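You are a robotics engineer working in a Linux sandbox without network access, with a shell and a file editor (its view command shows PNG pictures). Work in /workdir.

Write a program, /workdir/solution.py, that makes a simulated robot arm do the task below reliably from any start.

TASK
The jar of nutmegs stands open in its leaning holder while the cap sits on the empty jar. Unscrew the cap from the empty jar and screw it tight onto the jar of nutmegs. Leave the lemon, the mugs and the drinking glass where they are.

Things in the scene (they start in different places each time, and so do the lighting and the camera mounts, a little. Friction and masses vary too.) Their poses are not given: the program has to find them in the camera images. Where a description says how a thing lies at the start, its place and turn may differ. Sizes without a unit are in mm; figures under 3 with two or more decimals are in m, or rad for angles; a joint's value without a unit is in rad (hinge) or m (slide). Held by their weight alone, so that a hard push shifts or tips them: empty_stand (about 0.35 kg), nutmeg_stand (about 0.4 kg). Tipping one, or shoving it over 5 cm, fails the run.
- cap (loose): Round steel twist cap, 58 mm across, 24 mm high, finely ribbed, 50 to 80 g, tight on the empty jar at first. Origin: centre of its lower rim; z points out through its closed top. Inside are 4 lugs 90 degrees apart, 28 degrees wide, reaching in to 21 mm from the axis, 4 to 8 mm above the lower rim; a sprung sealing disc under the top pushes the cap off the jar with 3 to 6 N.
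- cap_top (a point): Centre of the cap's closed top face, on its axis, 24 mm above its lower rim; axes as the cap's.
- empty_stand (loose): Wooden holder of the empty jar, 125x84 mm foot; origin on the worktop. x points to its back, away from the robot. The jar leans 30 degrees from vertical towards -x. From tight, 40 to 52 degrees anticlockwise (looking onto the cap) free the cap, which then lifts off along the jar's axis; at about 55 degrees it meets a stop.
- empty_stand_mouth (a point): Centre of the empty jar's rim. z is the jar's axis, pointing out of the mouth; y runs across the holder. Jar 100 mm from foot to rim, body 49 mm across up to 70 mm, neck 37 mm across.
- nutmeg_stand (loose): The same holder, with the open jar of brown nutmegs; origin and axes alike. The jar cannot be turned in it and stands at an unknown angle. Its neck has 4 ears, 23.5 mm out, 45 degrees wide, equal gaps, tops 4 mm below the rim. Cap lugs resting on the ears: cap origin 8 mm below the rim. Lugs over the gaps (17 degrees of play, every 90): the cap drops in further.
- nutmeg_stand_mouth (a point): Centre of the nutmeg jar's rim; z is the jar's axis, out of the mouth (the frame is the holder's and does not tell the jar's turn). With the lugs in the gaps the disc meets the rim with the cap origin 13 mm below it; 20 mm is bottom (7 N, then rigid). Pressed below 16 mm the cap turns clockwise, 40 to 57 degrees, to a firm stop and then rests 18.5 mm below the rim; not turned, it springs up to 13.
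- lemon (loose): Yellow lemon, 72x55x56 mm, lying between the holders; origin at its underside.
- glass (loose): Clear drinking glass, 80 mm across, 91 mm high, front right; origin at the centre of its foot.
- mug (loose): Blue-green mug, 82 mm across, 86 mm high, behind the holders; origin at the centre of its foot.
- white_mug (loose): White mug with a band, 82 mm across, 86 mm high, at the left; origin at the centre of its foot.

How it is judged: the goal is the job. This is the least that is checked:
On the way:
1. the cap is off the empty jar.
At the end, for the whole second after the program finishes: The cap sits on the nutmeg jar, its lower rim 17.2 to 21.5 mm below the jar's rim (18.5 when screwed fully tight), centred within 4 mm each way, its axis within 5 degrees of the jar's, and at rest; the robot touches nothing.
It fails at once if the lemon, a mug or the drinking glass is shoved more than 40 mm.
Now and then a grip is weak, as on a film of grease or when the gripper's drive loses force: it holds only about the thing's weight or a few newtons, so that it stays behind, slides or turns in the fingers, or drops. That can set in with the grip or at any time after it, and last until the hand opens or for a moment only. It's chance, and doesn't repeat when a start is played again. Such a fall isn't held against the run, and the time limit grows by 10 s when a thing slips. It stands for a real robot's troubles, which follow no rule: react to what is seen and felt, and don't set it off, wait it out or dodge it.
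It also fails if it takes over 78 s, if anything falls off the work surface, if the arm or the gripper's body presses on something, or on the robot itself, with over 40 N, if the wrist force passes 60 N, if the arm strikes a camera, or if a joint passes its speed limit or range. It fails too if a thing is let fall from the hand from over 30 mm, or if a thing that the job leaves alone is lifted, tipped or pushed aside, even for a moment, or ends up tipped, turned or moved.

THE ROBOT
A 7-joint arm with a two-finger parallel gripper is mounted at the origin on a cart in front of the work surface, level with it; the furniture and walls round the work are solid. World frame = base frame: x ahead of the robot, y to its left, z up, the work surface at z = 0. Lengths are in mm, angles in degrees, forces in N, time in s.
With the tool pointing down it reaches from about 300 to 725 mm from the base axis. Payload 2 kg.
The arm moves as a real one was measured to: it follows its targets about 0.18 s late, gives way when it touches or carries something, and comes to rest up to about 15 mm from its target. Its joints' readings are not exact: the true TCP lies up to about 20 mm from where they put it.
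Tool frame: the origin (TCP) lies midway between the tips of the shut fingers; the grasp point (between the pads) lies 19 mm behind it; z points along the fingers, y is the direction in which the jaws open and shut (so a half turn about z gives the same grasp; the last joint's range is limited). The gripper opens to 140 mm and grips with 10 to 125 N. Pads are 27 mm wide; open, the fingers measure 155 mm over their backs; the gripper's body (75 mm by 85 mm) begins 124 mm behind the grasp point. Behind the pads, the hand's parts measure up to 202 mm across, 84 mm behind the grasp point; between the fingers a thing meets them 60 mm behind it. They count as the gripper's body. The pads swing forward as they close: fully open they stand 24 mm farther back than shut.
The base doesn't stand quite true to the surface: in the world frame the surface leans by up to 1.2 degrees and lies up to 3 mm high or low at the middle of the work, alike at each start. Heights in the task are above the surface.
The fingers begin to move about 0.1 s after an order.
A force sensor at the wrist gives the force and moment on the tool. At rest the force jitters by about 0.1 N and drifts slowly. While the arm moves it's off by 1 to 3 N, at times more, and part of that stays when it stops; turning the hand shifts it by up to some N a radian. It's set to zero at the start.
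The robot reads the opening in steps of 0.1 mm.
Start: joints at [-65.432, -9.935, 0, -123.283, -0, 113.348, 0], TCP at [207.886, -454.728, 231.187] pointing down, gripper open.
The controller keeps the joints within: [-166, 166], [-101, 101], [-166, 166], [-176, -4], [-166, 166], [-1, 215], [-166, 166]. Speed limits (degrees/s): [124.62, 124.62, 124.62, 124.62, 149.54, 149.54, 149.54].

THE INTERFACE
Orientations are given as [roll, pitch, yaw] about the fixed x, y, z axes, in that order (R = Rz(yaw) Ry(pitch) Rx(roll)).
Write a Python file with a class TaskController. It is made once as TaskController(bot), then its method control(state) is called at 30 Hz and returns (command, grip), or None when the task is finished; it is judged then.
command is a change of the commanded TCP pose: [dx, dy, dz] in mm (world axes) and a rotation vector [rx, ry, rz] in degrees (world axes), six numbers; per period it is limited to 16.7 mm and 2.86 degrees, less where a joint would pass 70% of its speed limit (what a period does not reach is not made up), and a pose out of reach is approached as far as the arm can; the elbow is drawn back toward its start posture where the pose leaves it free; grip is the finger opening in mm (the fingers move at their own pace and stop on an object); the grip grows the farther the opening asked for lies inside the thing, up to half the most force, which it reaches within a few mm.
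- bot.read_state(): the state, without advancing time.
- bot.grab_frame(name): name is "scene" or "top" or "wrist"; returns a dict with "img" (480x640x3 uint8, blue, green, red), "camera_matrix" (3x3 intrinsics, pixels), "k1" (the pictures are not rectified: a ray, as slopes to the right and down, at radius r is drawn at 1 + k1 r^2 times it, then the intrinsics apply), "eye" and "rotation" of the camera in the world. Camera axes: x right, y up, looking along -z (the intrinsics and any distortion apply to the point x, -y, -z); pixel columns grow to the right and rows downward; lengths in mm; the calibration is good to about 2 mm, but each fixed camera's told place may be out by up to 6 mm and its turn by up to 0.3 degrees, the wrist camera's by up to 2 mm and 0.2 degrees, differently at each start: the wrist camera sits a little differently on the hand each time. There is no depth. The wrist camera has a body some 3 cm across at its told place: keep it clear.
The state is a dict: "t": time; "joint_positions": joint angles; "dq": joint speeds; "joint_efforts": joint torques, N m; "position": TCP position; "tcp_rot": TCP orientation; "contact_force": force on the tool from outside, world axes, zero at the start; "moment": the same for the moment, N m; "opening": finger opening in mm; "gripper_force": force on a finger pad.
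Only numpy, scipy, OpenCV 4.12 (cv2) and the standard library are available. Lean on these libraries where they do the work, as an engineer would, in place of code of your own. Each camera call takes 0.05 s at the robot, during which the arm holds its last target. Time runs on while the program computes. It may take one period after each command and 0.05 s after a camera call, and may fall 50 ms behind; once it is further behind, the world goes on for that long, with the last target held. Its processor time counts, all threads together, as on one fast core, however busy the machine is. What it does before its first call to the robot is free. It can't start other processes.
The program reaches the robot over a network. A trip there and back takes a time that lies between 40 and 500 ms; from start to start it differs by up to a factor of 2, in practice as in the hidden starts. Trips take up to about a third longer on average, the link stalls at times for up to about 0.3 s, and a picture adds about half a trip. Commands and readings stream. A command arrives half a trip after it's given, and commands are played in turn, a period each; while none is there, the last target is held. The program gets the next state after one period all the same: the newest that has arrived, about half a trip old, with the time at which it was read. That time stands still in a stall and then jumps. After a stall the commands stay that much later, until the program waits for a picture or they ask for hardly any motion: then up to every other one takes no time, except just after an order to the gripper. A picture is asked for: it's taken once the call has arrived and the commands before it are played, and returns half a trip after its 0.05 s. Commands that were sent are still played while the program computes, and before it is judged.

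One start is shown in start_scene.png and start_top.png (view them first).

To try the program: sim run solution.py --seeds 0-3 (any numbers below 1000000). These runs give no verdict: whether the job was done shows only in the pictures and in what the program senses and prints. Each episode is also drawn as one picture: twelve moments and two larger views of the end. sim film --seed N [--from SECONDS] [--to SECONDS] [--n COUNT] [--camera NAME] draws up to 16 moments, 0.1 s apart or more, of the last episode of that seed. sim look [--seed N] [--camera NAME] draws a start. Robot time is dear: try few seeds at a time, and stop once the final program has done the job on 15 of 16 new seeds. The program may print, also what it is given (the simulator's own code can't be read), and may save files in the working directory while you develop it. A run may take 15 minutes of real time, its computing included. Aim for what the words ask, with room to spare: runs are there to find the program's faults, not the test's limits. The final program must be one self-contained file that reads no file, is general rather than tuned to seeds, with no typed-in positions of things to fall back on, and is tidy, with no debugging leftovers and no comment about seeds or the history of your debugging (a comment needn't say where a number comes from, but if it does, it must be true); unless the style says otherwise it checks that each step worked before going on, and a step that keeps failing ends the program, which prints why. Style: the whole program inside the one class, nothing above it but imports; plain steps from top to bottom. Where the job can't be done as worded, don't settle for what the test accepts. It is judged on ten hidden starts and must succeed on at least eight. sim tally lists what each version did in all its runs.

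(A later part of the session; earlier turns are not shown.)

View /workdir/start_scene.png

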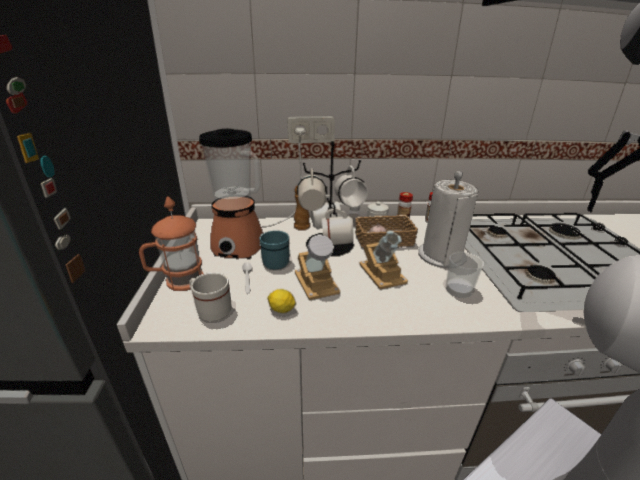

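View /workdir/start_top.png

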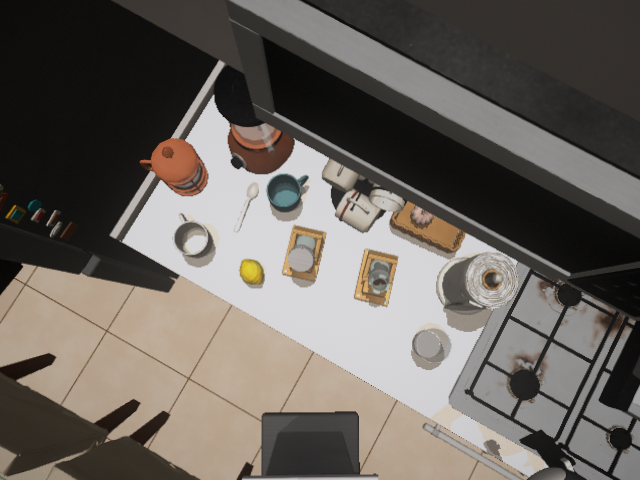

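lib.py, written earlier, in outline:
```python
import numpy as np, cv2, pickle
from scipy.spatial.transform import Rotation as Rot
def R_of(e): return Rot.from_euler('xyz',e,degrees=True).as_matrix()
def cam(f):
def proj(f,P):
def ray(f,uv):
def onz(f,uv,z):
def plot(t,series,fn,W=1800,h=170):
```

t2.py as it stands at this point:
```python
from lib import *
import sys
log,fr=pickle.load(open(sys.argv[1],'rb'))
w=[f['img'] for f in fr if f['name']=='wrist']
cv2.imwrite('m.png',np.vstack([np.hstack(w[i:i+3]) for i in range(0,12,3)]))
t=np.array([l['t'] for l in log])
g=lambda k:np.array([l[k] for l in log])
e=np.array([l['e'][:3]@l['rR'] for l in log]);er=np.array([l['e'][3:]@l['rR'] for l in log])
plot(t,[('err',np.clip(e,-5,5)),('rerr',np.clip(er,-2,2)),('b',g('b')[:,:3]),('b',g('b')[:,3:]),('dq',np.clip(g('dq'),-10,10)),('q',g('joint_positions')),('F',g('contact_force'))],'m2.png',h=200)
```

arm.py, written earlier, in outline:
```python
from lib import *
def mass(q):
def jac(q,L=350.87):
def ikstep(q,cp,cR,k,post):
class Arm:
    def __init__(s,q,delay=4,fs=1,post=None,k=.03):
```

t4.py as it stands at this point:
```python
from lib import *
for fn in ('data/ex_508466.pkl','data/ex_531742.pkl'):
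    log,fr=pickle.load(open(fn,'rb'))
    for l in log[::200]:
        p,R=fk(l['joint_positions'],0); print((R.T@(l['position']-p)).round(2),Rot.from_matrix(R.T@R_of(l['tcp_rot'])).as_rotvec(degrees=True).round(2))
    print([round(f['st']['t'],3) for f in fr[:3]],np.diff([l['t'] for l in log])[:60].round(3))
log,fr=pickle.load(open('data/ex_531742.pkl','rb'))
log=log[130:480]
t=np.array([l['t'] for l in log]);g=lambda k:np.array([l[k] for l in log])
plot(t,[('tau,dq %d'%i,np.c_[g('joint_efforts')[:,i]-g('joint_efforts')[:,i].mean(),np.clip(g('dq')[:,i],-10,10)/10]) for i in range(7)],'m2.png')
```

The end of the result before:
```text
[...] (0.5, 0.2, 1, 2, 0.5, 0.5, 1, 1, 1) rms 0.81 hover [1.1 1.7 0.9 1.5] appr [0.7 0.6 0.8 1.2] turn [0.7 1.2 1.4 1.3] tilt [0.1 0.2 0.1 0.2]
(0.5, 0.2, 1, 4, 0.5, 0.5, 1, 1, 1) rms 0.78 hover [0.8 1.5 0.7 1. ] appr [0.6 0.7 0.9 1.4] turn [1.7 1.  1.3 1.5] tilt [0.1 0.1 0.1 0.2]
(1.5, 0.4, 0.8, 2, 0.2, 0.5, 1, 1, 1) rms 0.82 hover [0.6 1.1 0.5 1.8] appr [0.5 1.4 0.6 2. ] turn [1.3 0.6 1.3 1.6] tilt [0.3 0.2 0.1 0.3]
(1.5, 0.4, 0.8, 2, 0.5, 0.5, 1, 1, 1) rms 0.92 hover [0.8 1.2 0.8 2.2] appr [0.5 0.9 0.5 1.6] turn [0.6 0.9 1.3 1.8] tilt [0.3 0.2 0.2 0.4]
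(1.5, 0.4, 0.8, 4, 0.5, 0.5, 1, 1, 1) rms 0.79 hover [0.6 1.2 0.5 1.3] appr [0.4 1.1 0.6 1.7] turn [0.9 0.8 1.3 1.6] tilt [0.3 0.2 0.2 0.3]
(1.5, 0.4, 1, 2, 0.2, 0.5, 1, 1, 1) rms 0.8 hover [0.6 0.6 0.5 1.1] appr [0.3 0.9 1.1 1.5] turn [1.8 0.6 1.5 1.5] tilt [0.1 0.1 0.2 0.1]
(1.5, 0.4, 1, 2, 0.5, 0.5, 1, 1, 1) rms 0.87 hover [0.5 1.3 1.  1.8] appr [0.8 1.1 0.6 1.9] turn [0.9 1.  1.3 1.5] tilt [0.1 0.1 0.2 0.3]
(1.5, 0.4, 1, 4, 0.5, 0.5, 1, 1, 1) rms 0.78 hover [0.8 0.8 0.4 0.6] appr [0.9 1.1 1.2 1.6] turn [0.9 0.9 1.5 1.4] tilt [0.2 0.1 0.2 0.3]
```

```bash
cd /workdir; cat > t2.py <<'E'
from lib import *
log,fr=pickle.load(open('data/ex_531742.pkl','rb'))
w=[f['img'] for f in fr if f['name']=='wrist']
z=lambda im,x,y:cv2.resize(im[y:y+200,x:x+160],None,fx=4,fy=4,interpolation=cv2.INTER_CUBIC)
a=np.hstack([z(w[0],195,90),z(w[2],205,145),z(w[8],220,140)])
f=cv2.GaussianBlur(a.astype(np.float32),(0,0),1)+4
r=np.log(f[...,2]/f[...,0])
cv2.imwrite('m.png',np.vstack([a,cv2.cvtColor(np.clip(r*150+30,0,255).astype(np.uint8),cv2.COLOR_GRAY2BGR)]))
E
python3 t2.py
```

View /workdir/m.png

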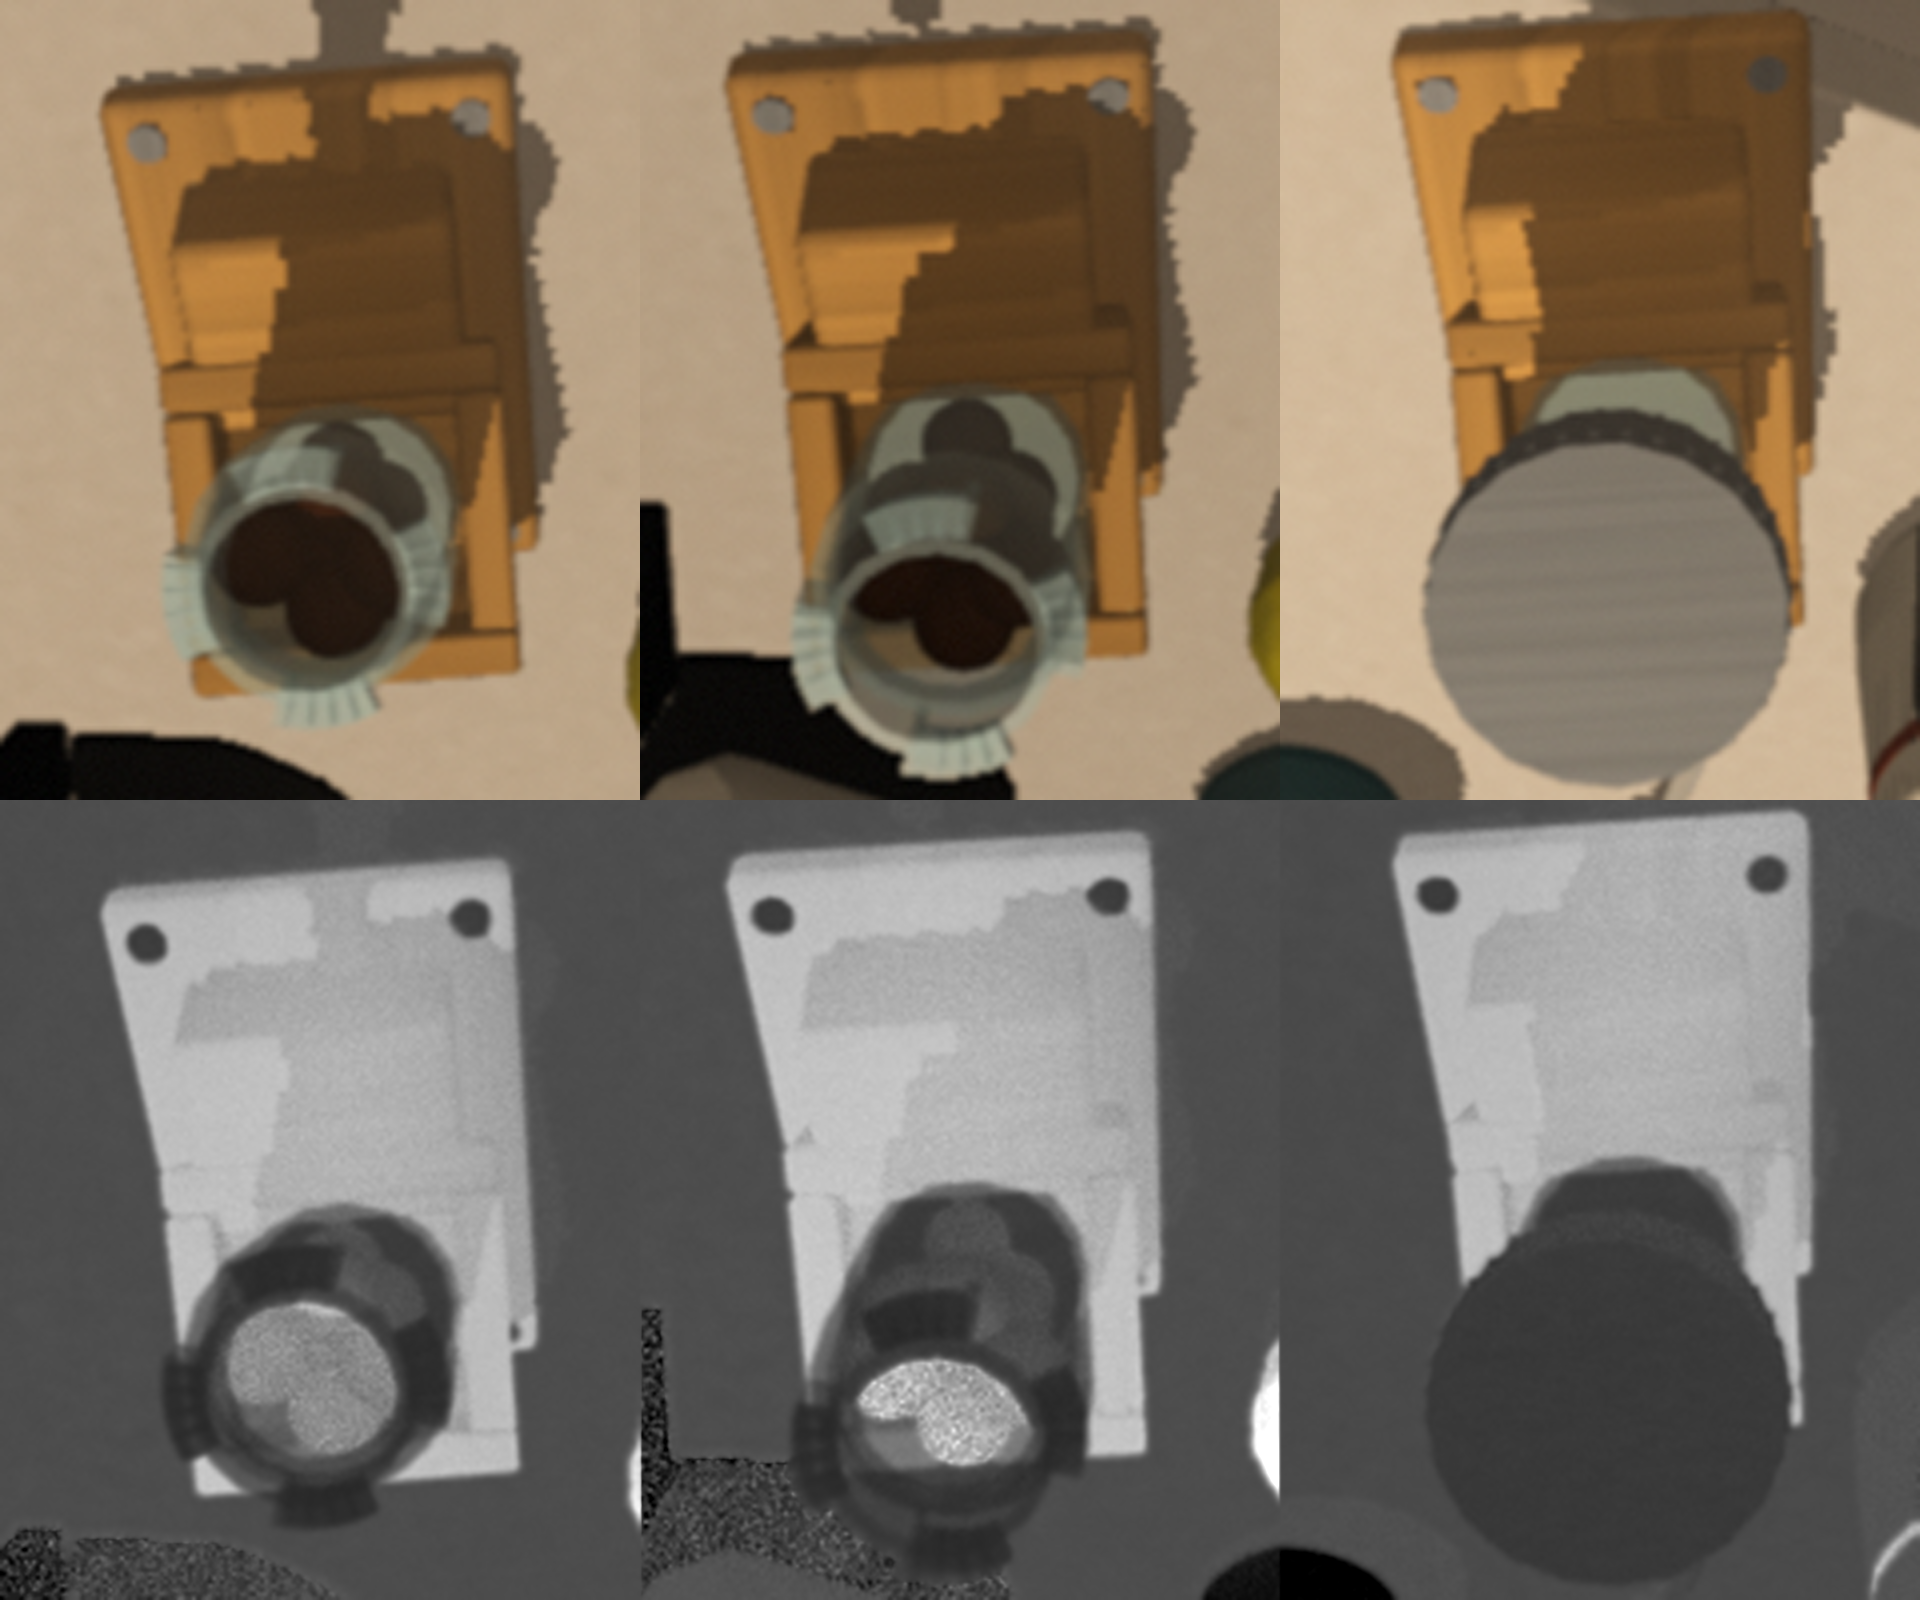

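```bash
cd /workdir; cat > vis.py <<'E'
from lib import *
from scipy.optimize import least_squares
from scipy.ndimage import gaussian_filter1d
def pose(p=(0,0,0),rv=(0,0,0)):
    T=np.eye(4);T[:3,:3]=Rot.from_rotvec(rv,degrees=True).as_matrix();T[:3,3]=p;return T
def ap(T,P): return np.asarray(P)@T[:3,:3].T+T[:3,3]
def samp(f,im,P):
    uv=proj(f,P).astype(np.float32);return cv2.remap(im,uv[...,0],uv[...,1],cv2.INTER_LINEAR)
def prep(f):
    im=f['img'].astype(np.float32);f['wood']=np.log((im[...,2]+6)/(im[...,0]+6));f['log']=np.log(im+20);f['rim']=np.sqrt(im[...,:2].mean(2));f['sq']=np.sqrt(im)
def coarse(f,H,r=50):
    a=np.arange(-r-80,r+81,2.);X,Y=np.meshgrid(a,a,indexing='ij')
    m=np.clip((samp(f,f['wood'],ap(H,np.stack([X,Y,X*0+8],-1)))-.5)/.4,0,1)
    b=np.arange(-80,81,2.);A,B=np.meshgrid(b,b,indexing='ij');best=(-9,)
    for y in np.radians(np.arange(-9,10,3)):
        u=A*np.cos(y)+B*np.sin(y);v=-A*np.sin(y)+B*np.cos(y);d=np.maximum(-u-64,abs(v)-42)
        p=(d<0)&(d>-10)&(u<20);n=(d>0)&(d<10)&(u<20)
        S=cv2.matchTemplate(m,(p/p.sum()-n/n.sum()).astype(np.float32),cv2.TM_CCORR);i,j=np.unravel_index(S.argmax(),S.shape)
        if S[i,j]>best[0]: best=(S[i,j],H@pose([2*i-r,2*j-r,0],[0,0,np.degrees(y)]))
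    return best
def ring(c,r,n=48):
    a=np.arange(n)*2*np.pi/n;N=np.c_[np.cos(a),np.sin(a),0*a];return c+r*N,N
def line(a,b,N,n): return np.linspace(a,b,n),np.tile(np.array(N,float),(n,1))
D0=dict(mx=-30,mz=127,sx=-54.5,sy=33.5,sz=11,sr=3.5,fx=-62.5,fz=9,fy=42,bx=34,bz=-75,by=34,rr=16.5,cr=29,cz=5.5)
def model(D,cap):
    M=pose([D['mx'],0,D['mz']],[0,-30,0]);F=[]
    F.append(('wood',-1)+line([D['fx'],-36,1],[D['fx'],36,1],[-1,0,0],20))
    for s in (1,-1):
        F.append(('wood',-1)+line([-56,s*D['fy'],D['fz']],[-10,s*D['fy'],D['fz']],[0,s,0],14))
        F.append(('wood',1)+ring([D['sx'],s*D['sy'],D['sz']],D['sr'],12))
    loc=lambda PN:(ap(M,PN[0]),PN[1]@M[:3,:3].T)
    if cap: F.append(('sq',0)+loc(ring([0,0,D['cz']],D['cr'])))
    else:
        F.append(('rim',1)+loc(ring([0,0,0],D['rr'])))
        for s in (1,-1):
            F.append(('wood',-1)+loc(line([D['bx'],s*24,D['bz']],[D['bx'],s*31,D['bz']],[1,0,0],4)))
            F.append(('wood',-1)+loc(line([22,s*D['by'],D['bz']],[31,s*D['by'],D['bz']],[0,s,0],4)))
    return F
def grad(f,ch,sg,P,N,w):
    s=np.arange(-w,w+.01,.25);v=samp(f,f[ch],P[:,None]+N[:,None]*s[:,None]);g=gaussian_filter1d(v,2,axis=1,order=1,mode='nearest')*4
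    return s,(np.linalg.norm(g,axis=2) if sg==0 else g*sg)
def edges(f,T,F,w):
    o=[]
    for ch,sg,P,N in F:
        P=ap(T,P);N=N@T[:3,:3].T;s,g=grad(f,ch,sg,P,N,w);k=g.argmax(1);i=np.arange(len(k));kk=np.clip(k,1,len(s)-2)
        a,b,c=g[i,kk-1],g[i,kk],g[i,kk+1];off=s[kk]+.125*(a-c)/np.minimum(a-2*b+c,-1e-9)
        ok=(k==kk)&(b>{'wood':.12,'rim':.3,'sq':.3}[ch]);off[~ok]=0
        uv=proj(f,P+N*off[:,None]);ax=np.cross(N,P-np.roll(P,1,0))
        tg=np.gradient(proj(f,P),axis=0);n=np.c_[tg[:,1],-tg[:,0]];n/=np.linalg.norm(n,axis=1)[:,None]
        o.append((uv,n*ok[:,None]))
    return np.vstack([x[0] for x in o]),np.vstack([x[1] for x in o])
def fit(f,T,F,ws,sig):
    P=np.vstack([x[2] for x in F]);x=np.zeros(6)
    for w in ws:
        uv,n=edges(f,T@pose(x[:3],x[3:]),F,w)
        r=least_squares(lambda x:np.r_[((proj(f,ap(T@pose(x[:3],x[3:]),P))-uv)*n).sum(1),x/sig*.5],x,loss='cauchy',f_scale=w/5,max_nfev=15);x=r.x
    return T@pose(x[:3],x[3:]),uv,n,r.fun[:-6]
def draw(f,T,F,uv,n,z=4,size=(180,210)):
    P=proj(f,ap(T,np.vstack([x[2] for x in F])));c=(P.min(0)+P.max(0))/2;o=c-np.array(size)/2
    im=cv2.warpAffine(f['img'],np.array([[z,0,-o[0]*z],[0,z,-o[1]*z]]),(size[0]*z,size[1]*z),flags=cv2.INTER_CUBIC)
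    for p,u,k in zip(P,uv,n):
        cv2.circle(im,tuple(((p-o)*z).round().astype(int)),1,(0,255,0),-1)
        if k.any(): cv2.circle(im,tuple(((u-o)*z).round().astype(int)),1,(0,0,255),-1)
    return im
E
cat > t8.py <<'E'
from vis import *
data=[]
for fn,hs in (('data/ex_508466.pkl',[(536,-234,-6,0),(676,34,-24,1)]),('data/ex_531742.pkl',[(606,-90,12,0),(594,170,-3,1)])):
    log,fr=pickle.load(open(fn,'rb'));w=[f for f in fr if f['name']=='wrist']
    if '508' in fn: w=w[1:13]
    for i,f in enumerate(w):
        if '531' in fn and i%6==5: continue
        x,y,a,cap=hs[i//6];prep(f);s,H=coarse(f,pose([x,y,0],[0,0,a]));data.append([f,H,cap,fn+str(i//6)])
D=dict(D0);sig=np.array([30,30,30,1,1,10])
keys=[k for k in D if k not in('cr','cz','fy')]
for it in range(4):
    obs=[]
    for d in data:
        T,uv,n,r=fit(d[0],d[1],model(D,d[2]),(5,3,2) if it==0 else (2.5,2),sig);d[1]=T;obs.append((uv,n))
    grp=sorted({d[3] for d in data});G=[next(d[1] for d in data if d[3]==g) for g in grp]
    def res(x):
        Dx=dict(D,**dict(zip(keys,x)));P=[np.vstack([m[2] for m in model(Dx,c)]) for c in (0,1)];o=[(x[:len(keys)]-[D0[k] for k in keys])*.1];x=x[len(keys):].reshape(-1,6)
        for j,(d,(uv,n)) in enumerate(zip(data,obs)):
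            T=d[1]@pose(x[j,:3],x[j,3:]);o.append(((proj(d[0],ap(T,P[d[2]]))-uv)*n).sum(1))
            k=grp.index(d[3]);E=np.linalg.inv(G[k]@pose(x[len(data)+k,:3],x[len(data)+k,3:]))@T
            o.append(np.r_[E[:3,3]*.2,Rot.from_matrix(E[:3,:3]).as_rotvec(degrees=True)*1.5,T[:2,2]*57*.15])
        return np.concatenate(o)
    r=least_squares(res,np.r_[[D[k] for k in keys],np.zeros(6*(len(data)+4))],loss='soft_l1',f_scale=.4,max_nfev=8)
    D.update(zip(keys,r.x));print({k:round(float(v),2) for k,v in D.items()},np.median(abs(r.fun)))
    for j,d in enumerate(data): x=r.x[len(keys):].reshape(-1,6)[j];d[1]=d[1]@pose(x[:3],x[3:])
ims=[]
for d in data:
    F=model(D,d[2]);T,uv,n,r=fit(d[0],d[1],F,(2,),sig);print(d[3][-8:],ap(T,[D['mx'],0,D['mz']]).round(1),Rot.from_matrix(T[:3,:3]).as_euler('xyz',degrees=True).round(1),np.mean((abs(r)<.7)&n.any(1)).round(2));ims.append(draw(d[0],T,F,uv,n,3))
cv2.imwrite('m.png',np.vstack([np.hstack([ims[i] for i in k]) for k in ((1,2,4,7),(10,12,14,19))]))
E
export OMP_NUM_THREADS=1; time python3 t8.py
```

View /workdir/m.png

```text
{'mx': -30.2, 'mz': 127.31, 'sx': -54.53, 'sy': 33.34, 'sz': 11.51, 'sr': 4.2, 'fx': -62.5, 'fz': 8.64, 'fy': 42.0, 'bx': 34.03, 'bz': -75.13, 'by': 34.25, 'rr': 16.02, 'cr': 29.0, 'cz': 5.5} 0.20427323108651466
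{'mx': -31.61, 'mz': 128.58, 'sx': -53.83, 'sy': 33.18, 'sz': 12.41, 'sr': 4.22, 'fx': -61.14, 'fz': 8.35, 'fy': 42.0, 'bx': 37.48, 'bz': -82.61, 'by': 34.64, 'rr': 15.63, 'cr': 29.0, 'cz': 5.5} 0.17178680886511058
{'mx': -30.39, 'mz': 128.54, 'sx': -52.77, 'sy': 33.17, 'sz': 12.5, 'sr': 4.22, 'fx': -60.03, 'fz': 8.36, 'fy': 42.0, 'bx': 38.03, 'bz': -84.58, 'by': 34.8, 'rr': 15.58, 'cr': 29.0, 'cz': 5.5} 0.16940939732086657
{'mx': -30.98, 'mz': 128.65, 'sx': -53.47, 'sy': 33.17, 'sz': 12.6, 'sr': 4.22, 'fx': -60.66, 'fz': 8.42, 'fy': 42.0, 'bx': 37.83, 'bz': -83.73, 'by': 34.75, 'rr': 15.59, 'cr': 29.0, 'cz': 5.5} 0.15888931881538024
466.pkl0 [ 516.6 -239.6  139.1] [-3.   0.6 -5.2] 0.99
466.pkl0 [ 517.8 -235.5  140.3] [-2.7  0.2 -4.8] 0.96
466.pkl0 [ 518.1 -235.   140.6] [-3.   0.4 -4.8] 0.93
466.pkl0 [ 512.1 -239.9  138.6] [-0.4 -3.3 -3.6] 0.62
466.pkl0 [ 518.3 -237.3  139.5] [-2.7  0.4 -4.8] 0.91
466.pkl0 [ 512.6 -240.5  138.8] [-1.8 -2.3 -4.1] 0.71
466.pkl1 [665.7  45.9 138.8] [ -1.5  -0.6 -22.2] 0.88
466.pkl1 [664.1  47.7 137.4] [ -1.2  -0.6 -22.1] 0.88
466.pkl1 [665.1  48.3 138.2] [ -1.3  -0.4 -22.2] 0.9
466.pkl1 [664.5  47.8 137.6] [ -0.9  -0.5 -21.8] 0.93
466.pkl1 [663.7  44.9 136.2] [ -1.2  -0.4 -22.1] 0.9
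466.pkl1 [666.1  46.6 138.8] [ -0.9  -0.6 -22.2] 0.89
742.pkl0 [ 592.7 -110.   140.6] [-3.   0.8 14. ] 0.94
742.pkl0 [ 591.9 -108.9  140.8] [-3.   0.7 14. ] 0.94
742.pkl0 [ 591.6 -107.8  140.8] [-2.9  0.6 14.1] 0.93
742.pkl0 [ 590.5 -108.3  140.4] [-3.1  0.8 14.2] 0.89
742.pkl0 [ 584.  -113.7  139.8] [-0.5 -4.8 15.3] 0.47
742.pkl1 [583.8 165.2 135.7] [-1.7  0.1 -0.9] 0.91
742.pkl1 [584.4 166.9 136.9] [-1.6  0.1 -0.8] 0.92
742.pkl1 [583.2 167.3 136.1] [-1.5  0.2 -0.8] 0.95
742.pkl1 [581.1 167.7 136.6] [-1.8  0.1 -0.7] 0.83
742.pkl1 [583.5 168.6 136.4] [-1.2  0.1 -0.6] 0.93

real	0m37.227s
user	0m36.375s
sys	0m0.697s
```

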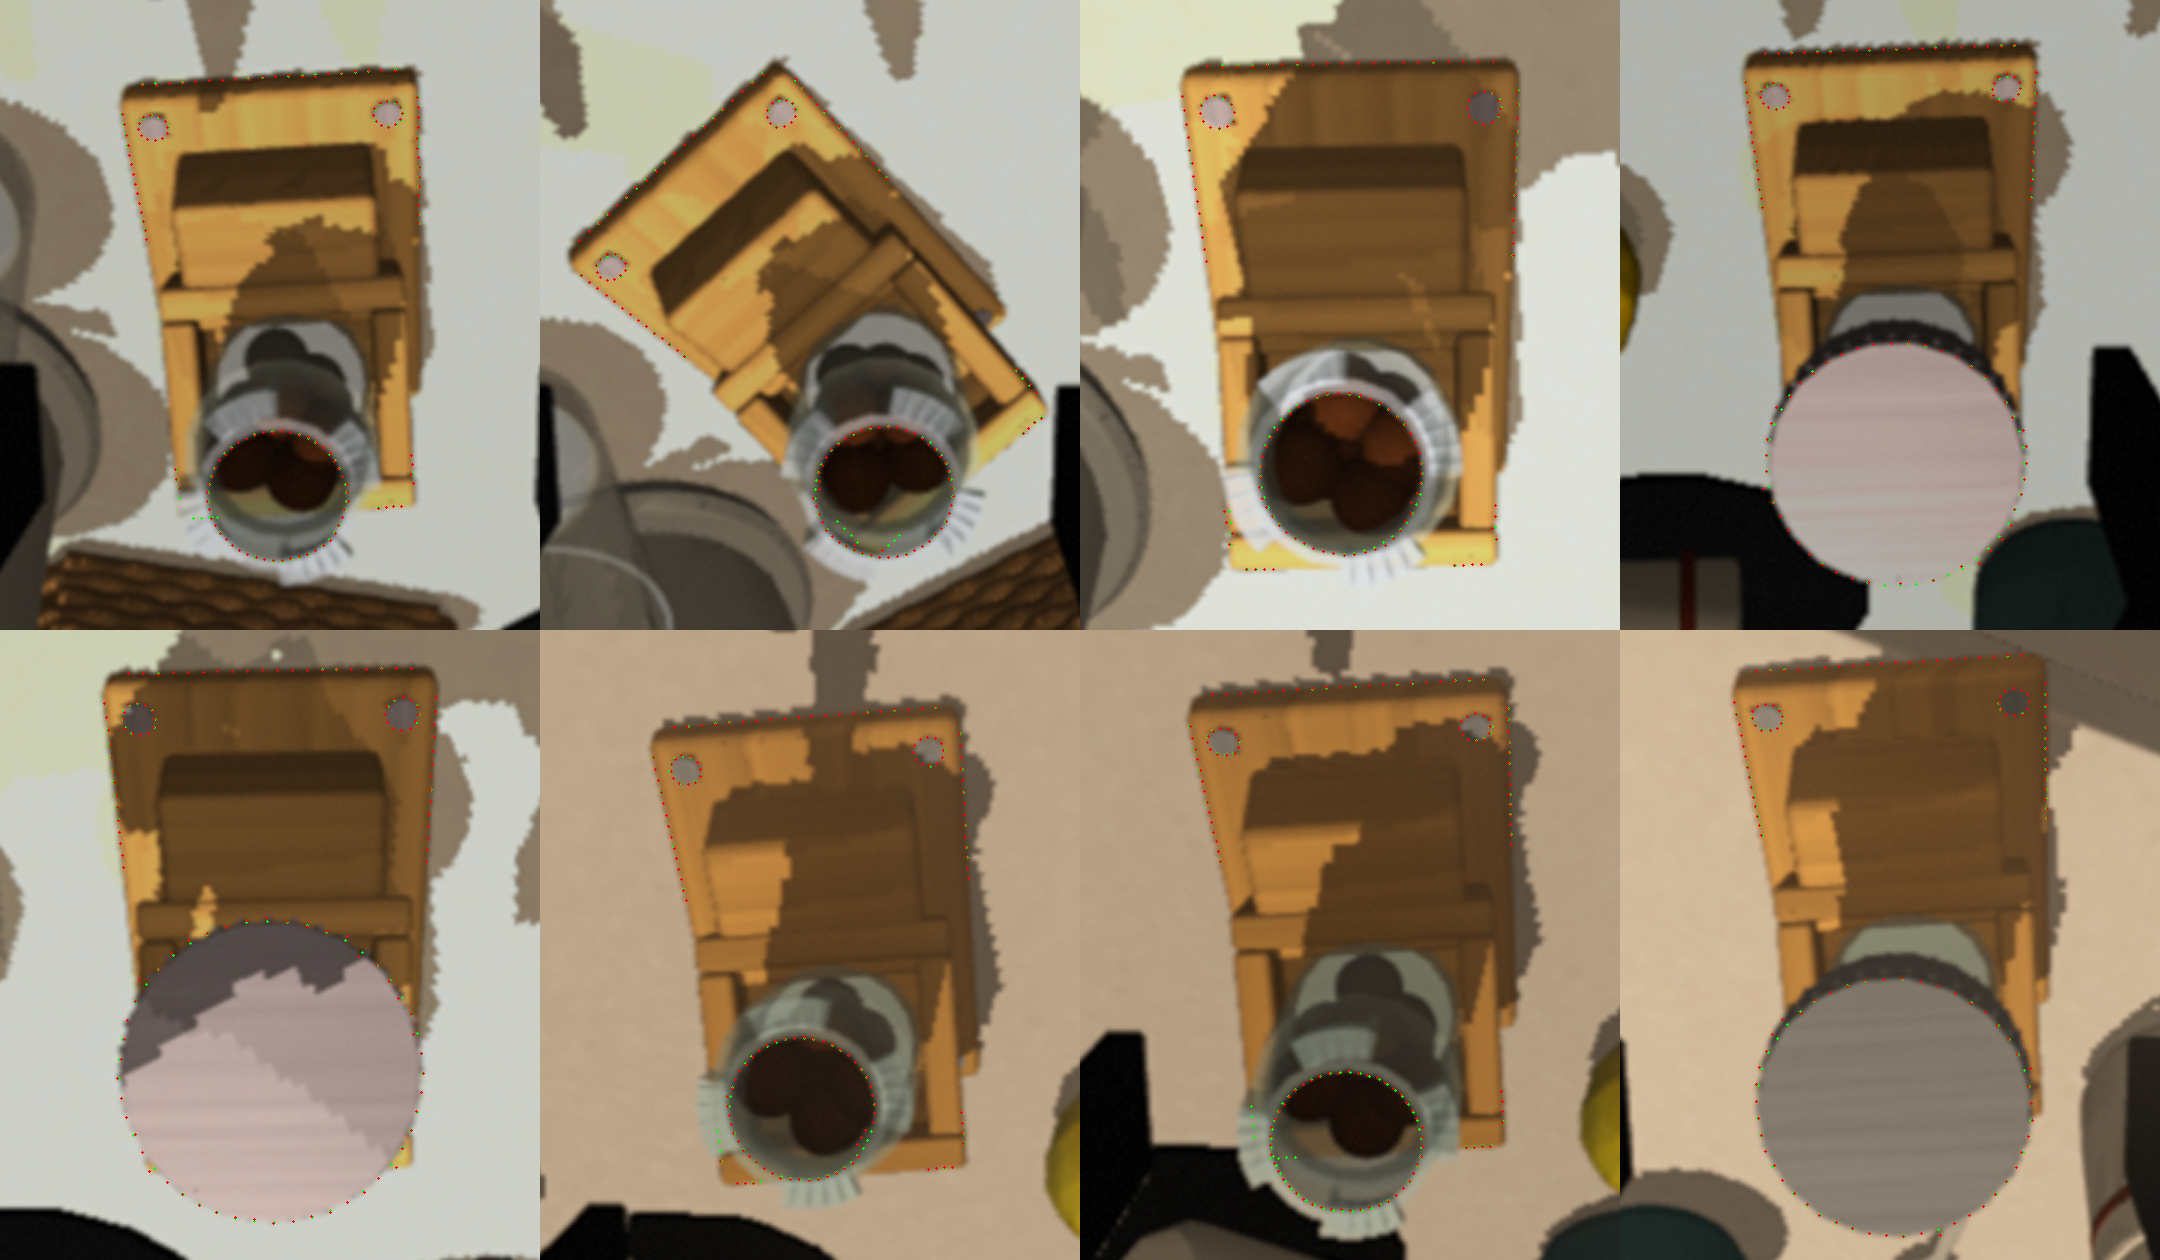

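```bash
cd /workdir; cat >> vis.py <<'E'
D1={'mx': -31, 'mz': 128.6, 'sx': -53.5, 'sy': 33.17, 'sz': 12.6, 'sr': 4.2, 'fx': -60.7, 'fz': 8.4, 'fy': 42.0, 'bx': 37.8, 'bz': -83.7, 'by': 34.75, 'rr': 15.6, 'cr': 29.0, 'cz': 5.5}
def hough(f,M,feat,r=10):
    ch,sg,P,N=feat;a=np.arange(-r,r+.1,1.);O=np.stack(np.meshgrid(a,a,[0],indexing='ij'),-1).reshape(-1,1,3)@M[:3,:3].T
    d=samp(f,f[ch],P+O+N*.8)-samp(f,f[ch],P+O-N*.8);d=np.linalg.norm(d,axis=2) if sg==0 else d*sg
    s=np.tanh(d/1.5).mean(1);return O[s.argmax(),0],s.max()
def full(f,H,cap,D=D1):
    F=model(D,cap);sig=np.array([30,30,30,2,2,10])
    H=fit(f,H,F[:5],(6,3),np.array([30,30,30,.3,.3,10]))[0]
    ch,sg,P,N=F[5];M=H@pose([D['mx'],0,D['mz']],[0,-30,0]);o,s=hough(f,M,(ch,sg,ap(H,P),N@H[:3,:3].T))
    a=M[:3,3]-ap(H,[-45,0,10]);piv=ap(H,[-45,0,10]);rv=np.degrees(np.cross(a,o)/(a@a));H=pose(piv,rv)@pose(-piv)@H
    return fit(f,H,F,(3,2,2),sig)+(s,)
E
cat > t9.py <<'E'
from vis import *
from arm import jac
for fn,hs in (('data/ex_508466.pkl',[(536,-234,-6,0),(676,34,-24,1)]),('data/ex_531742.pkl',[(606,-90,12,0),(594,170,-3,1)])):
    log,fr=pickle.load(open(fn,'rb'));w=[f for f in fr if f['name']=='wrist'];dat=[]
    if '508' in fn: w=w[1:13]
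    for i,f in enumerate(w):
        if '531' in fn and i%6==5: continue
        x,y,a,cap=hs[i//6];prep(f);s,H=coarse(f,pose([x,y,0],[0,0,a]));T,uv,n,r,s2=full(f,H,cap)
        M=T@pose([D1['mx'],0,D1['mz']]);q=f['st']['joint_positions']
        k=next(j for j,l in enumerate(log) if l['t']>=f['st']['t']-.3)
        sg=np.array([np.sign(next((q[m]-l['joint_positions'][m] for l in log[:k][::-1] if abs(q[m]-l['joint_positions'][m])>.2),0)) for m in range(7)])
        print(M[:3,3].round(1),Rot.from_matrix(T[:3,:3]).as_euler('xyz',degrees=True).round(1),np.mean((abs(r)<.7)&n.any(1)).round(2),round(s,2),round(s2,2),q.round(),sg);dat.append((q,M,i//6,sg))
    def TT(q): p,R=fk(q,350.87);T=np.eye(4);T[:3,:3]=R;T[:3,3]=p;return T
    for bl in (0,1):
      def res(x):
        o=[x[:7]*.2,x[7:13]*np.repeat([.4,3],3),x[25:]*3]
        for q,M,h,sg in dat:
            W=TT(q+x[:7]+bl*x[25:]*sg)@pose(x[7:10],x[10:13])@np.linalg.inv(TT(q))@M;y=x[13+6*h:19+6*h];M0=next(d[1] for d in dat if d[2]==h)@pose(y[:3],y[3:]);E=np.linalg.inv(M0)@W
            o.append(np.r_[E[:3,3]@R_of([0,-30,0])*[1,1,.5],Rot.from_matrix(E[:3,:3]).as_rotvec(degrees=True)*2])
        return np.concatenate(o)
      r=least_squares(res,np.zeros(32));print(r.x[:13].round(2),r.x[25:].round(2),r.fun[20:].reshape(-1,6).std(0).round(2))
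E
export OMP_NUM_THREADS=1; time python3 t9.py
```

```text
[ 516.6 -239.6  139.1] [-3.   0.6 -5.2] 0.99 0.87 0.97 [ -32.  -35.   -2. -155.   19.  144.  -39.] [ 1. -1. -1. -1.  1.  1. -1.]
[ 517.8 -235.5  140.3] [-2.7  0.2 -4.8] 0.96 0.85 0.97 [ -22.  -21.   -6. -157.   26.  161.  -44.] [ 1.  1. -1.  1.  1.  1. -1.]
[ 518.1 -235.   140.6] [-3.   0.4 -4.8] 0.93 0.81 0.98 [ -25.  -21.   -3. -157.   31.  161.  -10.] [-1.  1.  1.  1.  1.  1.  1.]
[ 518.2 -236.1  140. ] [-2.5  0.1 -4.7] 0.92 0.87 0.97 [ -11.  -21.  -19. -157.   16.  163.  -77.] [ 1.  1. -1.  1. -1.  1. -1.]
[ 518.3 -237.3  139.5] [-2.7  0.4 -4.8] 0.91 0.89 1.0 [ -15.  -10.   -9. -145.   24.  162.  -42.] [-1.  1.  1.  1.  1. -1.  1.]
[ 517.4 -238.5  139.9] [-2.9  0.4 -5.1] 0.97 0.86 0.97 [ -23.  -31.   -8. -156.   19.  151.  -41.] [-1. -1.  1. -1. -1. -1.  1.]
[665.7  45.8 138.8] [ -1.5  -0.6 -22.3] 0.88 0.91 0.69 [ -27.  -21.   40. -140.   -8.  147.   44.] [ 1.  1. -1.  1. -1. -1.  1.]
[664.1  47.7 137.3] [ -1.2  -0.6 -22.1] 0.88 0.89 0.85 [ -23.   -4.   33. -137.  -34.  154.   62.] [ 1.  1. -1.  1. -1.  1.  1.]
[665.1  48.3 138.2] [ -1.3  -0.4 -22.3] 0.89 0.87 0.9 [  -9.   -4.   19. -137.  -35.  154.  102.] [ 1.  1. -1.  1. -1.  1.  1.]
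[664.5  47.8 137.6] [ -0.9  -0.5 -21.8] 0.94 0.88 0.85 [   3.   -3.    7. -137.  -37.  154.   26.] [ 1.  1. -1.  1. -1. -1. -1.]
[663.7  44.9 136.2] [ -1.2  -0.4 -22.1] 0.9 0.91 0.81 [   5.    5.    1. -125.  -34.  153.   56.] [ 1.  1. -1.  1.  1. -1.  1.]
[666.1  46.6 138.8] [ -0.9  -0.6 -22.2] 0.9 0.91 0.77 [  10.  -10.    3. -136.  -33.  146.   60.] [ 1. -1.  1. -1.  1. -1.  1.]
[-0.    0.37 -0.02 -0.48  1.29 -0.53  0.89  1.02  0.49 -0.04  0.02 -0.14
  0.  ] [ 0. -0.  0. -0.  0.  0.  0.] [0.11 0.13 0.2  0.13 0.17 0.17]
[-0.    0.38  0.01 -0.51  1.24 -0.54  1.    1.03  0.5   0.01  0.01 -0.13
  0.  ] [ 0.03  0.06  0.03  0.04  0.01  0.01 -0.01] [0.08 0.06 0.16 0.14 0.17 0.17]
[ 592.7 -110.   140.6] [-3.   0.8 14. ] 0.95 0.82 0.93 [ -15.  -11.    4. -143.   30.  156.  -47.] [ 1.  1. -1.  1.  1.  1. -1.]
[ 591.9 -108.9  140.8] [-3.   0.8 14. ] 0.94 0.81 0.93 [ -11.  -18.   -3. -151.   32.  157.  -53.] [ 1. -1. -1. -1. -1.  1.  1.]
[ 591.6 -107.8  140.8] [-2.9  0.5 14.1] 0.93 0.81 0.94 [  -4.  -11.   -8. -149.   37.  162.  -58.] [ 1.  1. -1.  1.  1.  1. -1.]
[ 590.5 -108.3  140.4] [-3.1  0.8 14.2] 0.89 0.77 0.93 [  -7.  -11.   -4. -149.   38.  162.  -11.] [-1.  1.  1.  1.  1. -1.  1.]
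[ 592.3 -106.7  140.9] [-2.6  0.5 14.3] 0.89 0.81 0.94 [   2.  -12.  -15. -149.   33.  163.  -87.] [ 1. -1. -1. -1. -1. -1. -1.]
[583.9 165.2 135.6] [-1.7  0.1 -0.9] 0.92 0.87 0.94 [  -5.   -9.   23. -143.  -27.  162.   43.] [-1. -1.  1. -1. -1.  1.  1.]
[584.4 166.9 136.9] [-1.6  0.1 -0.8] 0.92 0.87 0.95 [   4.  -16.   17. -149.  -22.  159.   44.] [ 1.  1. -1.  1. -1. -1.  1.]
[583.2 167.3 136.1] [-1.5  0.2 -0.8] 0.95 0.87 0.96 [   4.  -11.   14. -149.  -34.  164.   54.] [ 1. -1. -1. -1. -1.  1.  1.]
[581.2 167.7 136.6] [-1.7  0.1 -0.7] 0.84 0.84 0.91 [   4.  -10.   15. -149.  -33.  164.   97.] [ 1.  1. -1. -1. -1.  1. -1.]
[583.6 168.6 136.4] [-1.2  0.1 -0.6] 0.93 0.87 0.95 [  15.  -10.    2. -148.  -35.  165.   19.] [-1.  1. -1.  1.  1. -1. -1.]
[ 0.    1.    0.06 -0.15  1.   -0.74  0.81 -0.62 -1.36  0.    0.01 -0.12
  0.  ] [-0. -0. -0.  0.  0.  0. -0.] [0.13 0.11 0.22 0.16 0.15 0.16]
[ 0.    1.05  0.   -0.11  0.91 -0.78  0.92 -0.58 -1.3  -0.01  0.01 -0.11
  0.  ] [-0.   -0.01 -0.01 -0.01  0.01  0.   -0.03] [0.1  0.09 0.24 0.15 0.15 0.15]

real	0m8.206s
user	0m7.862s
sys	0m0.234s
```

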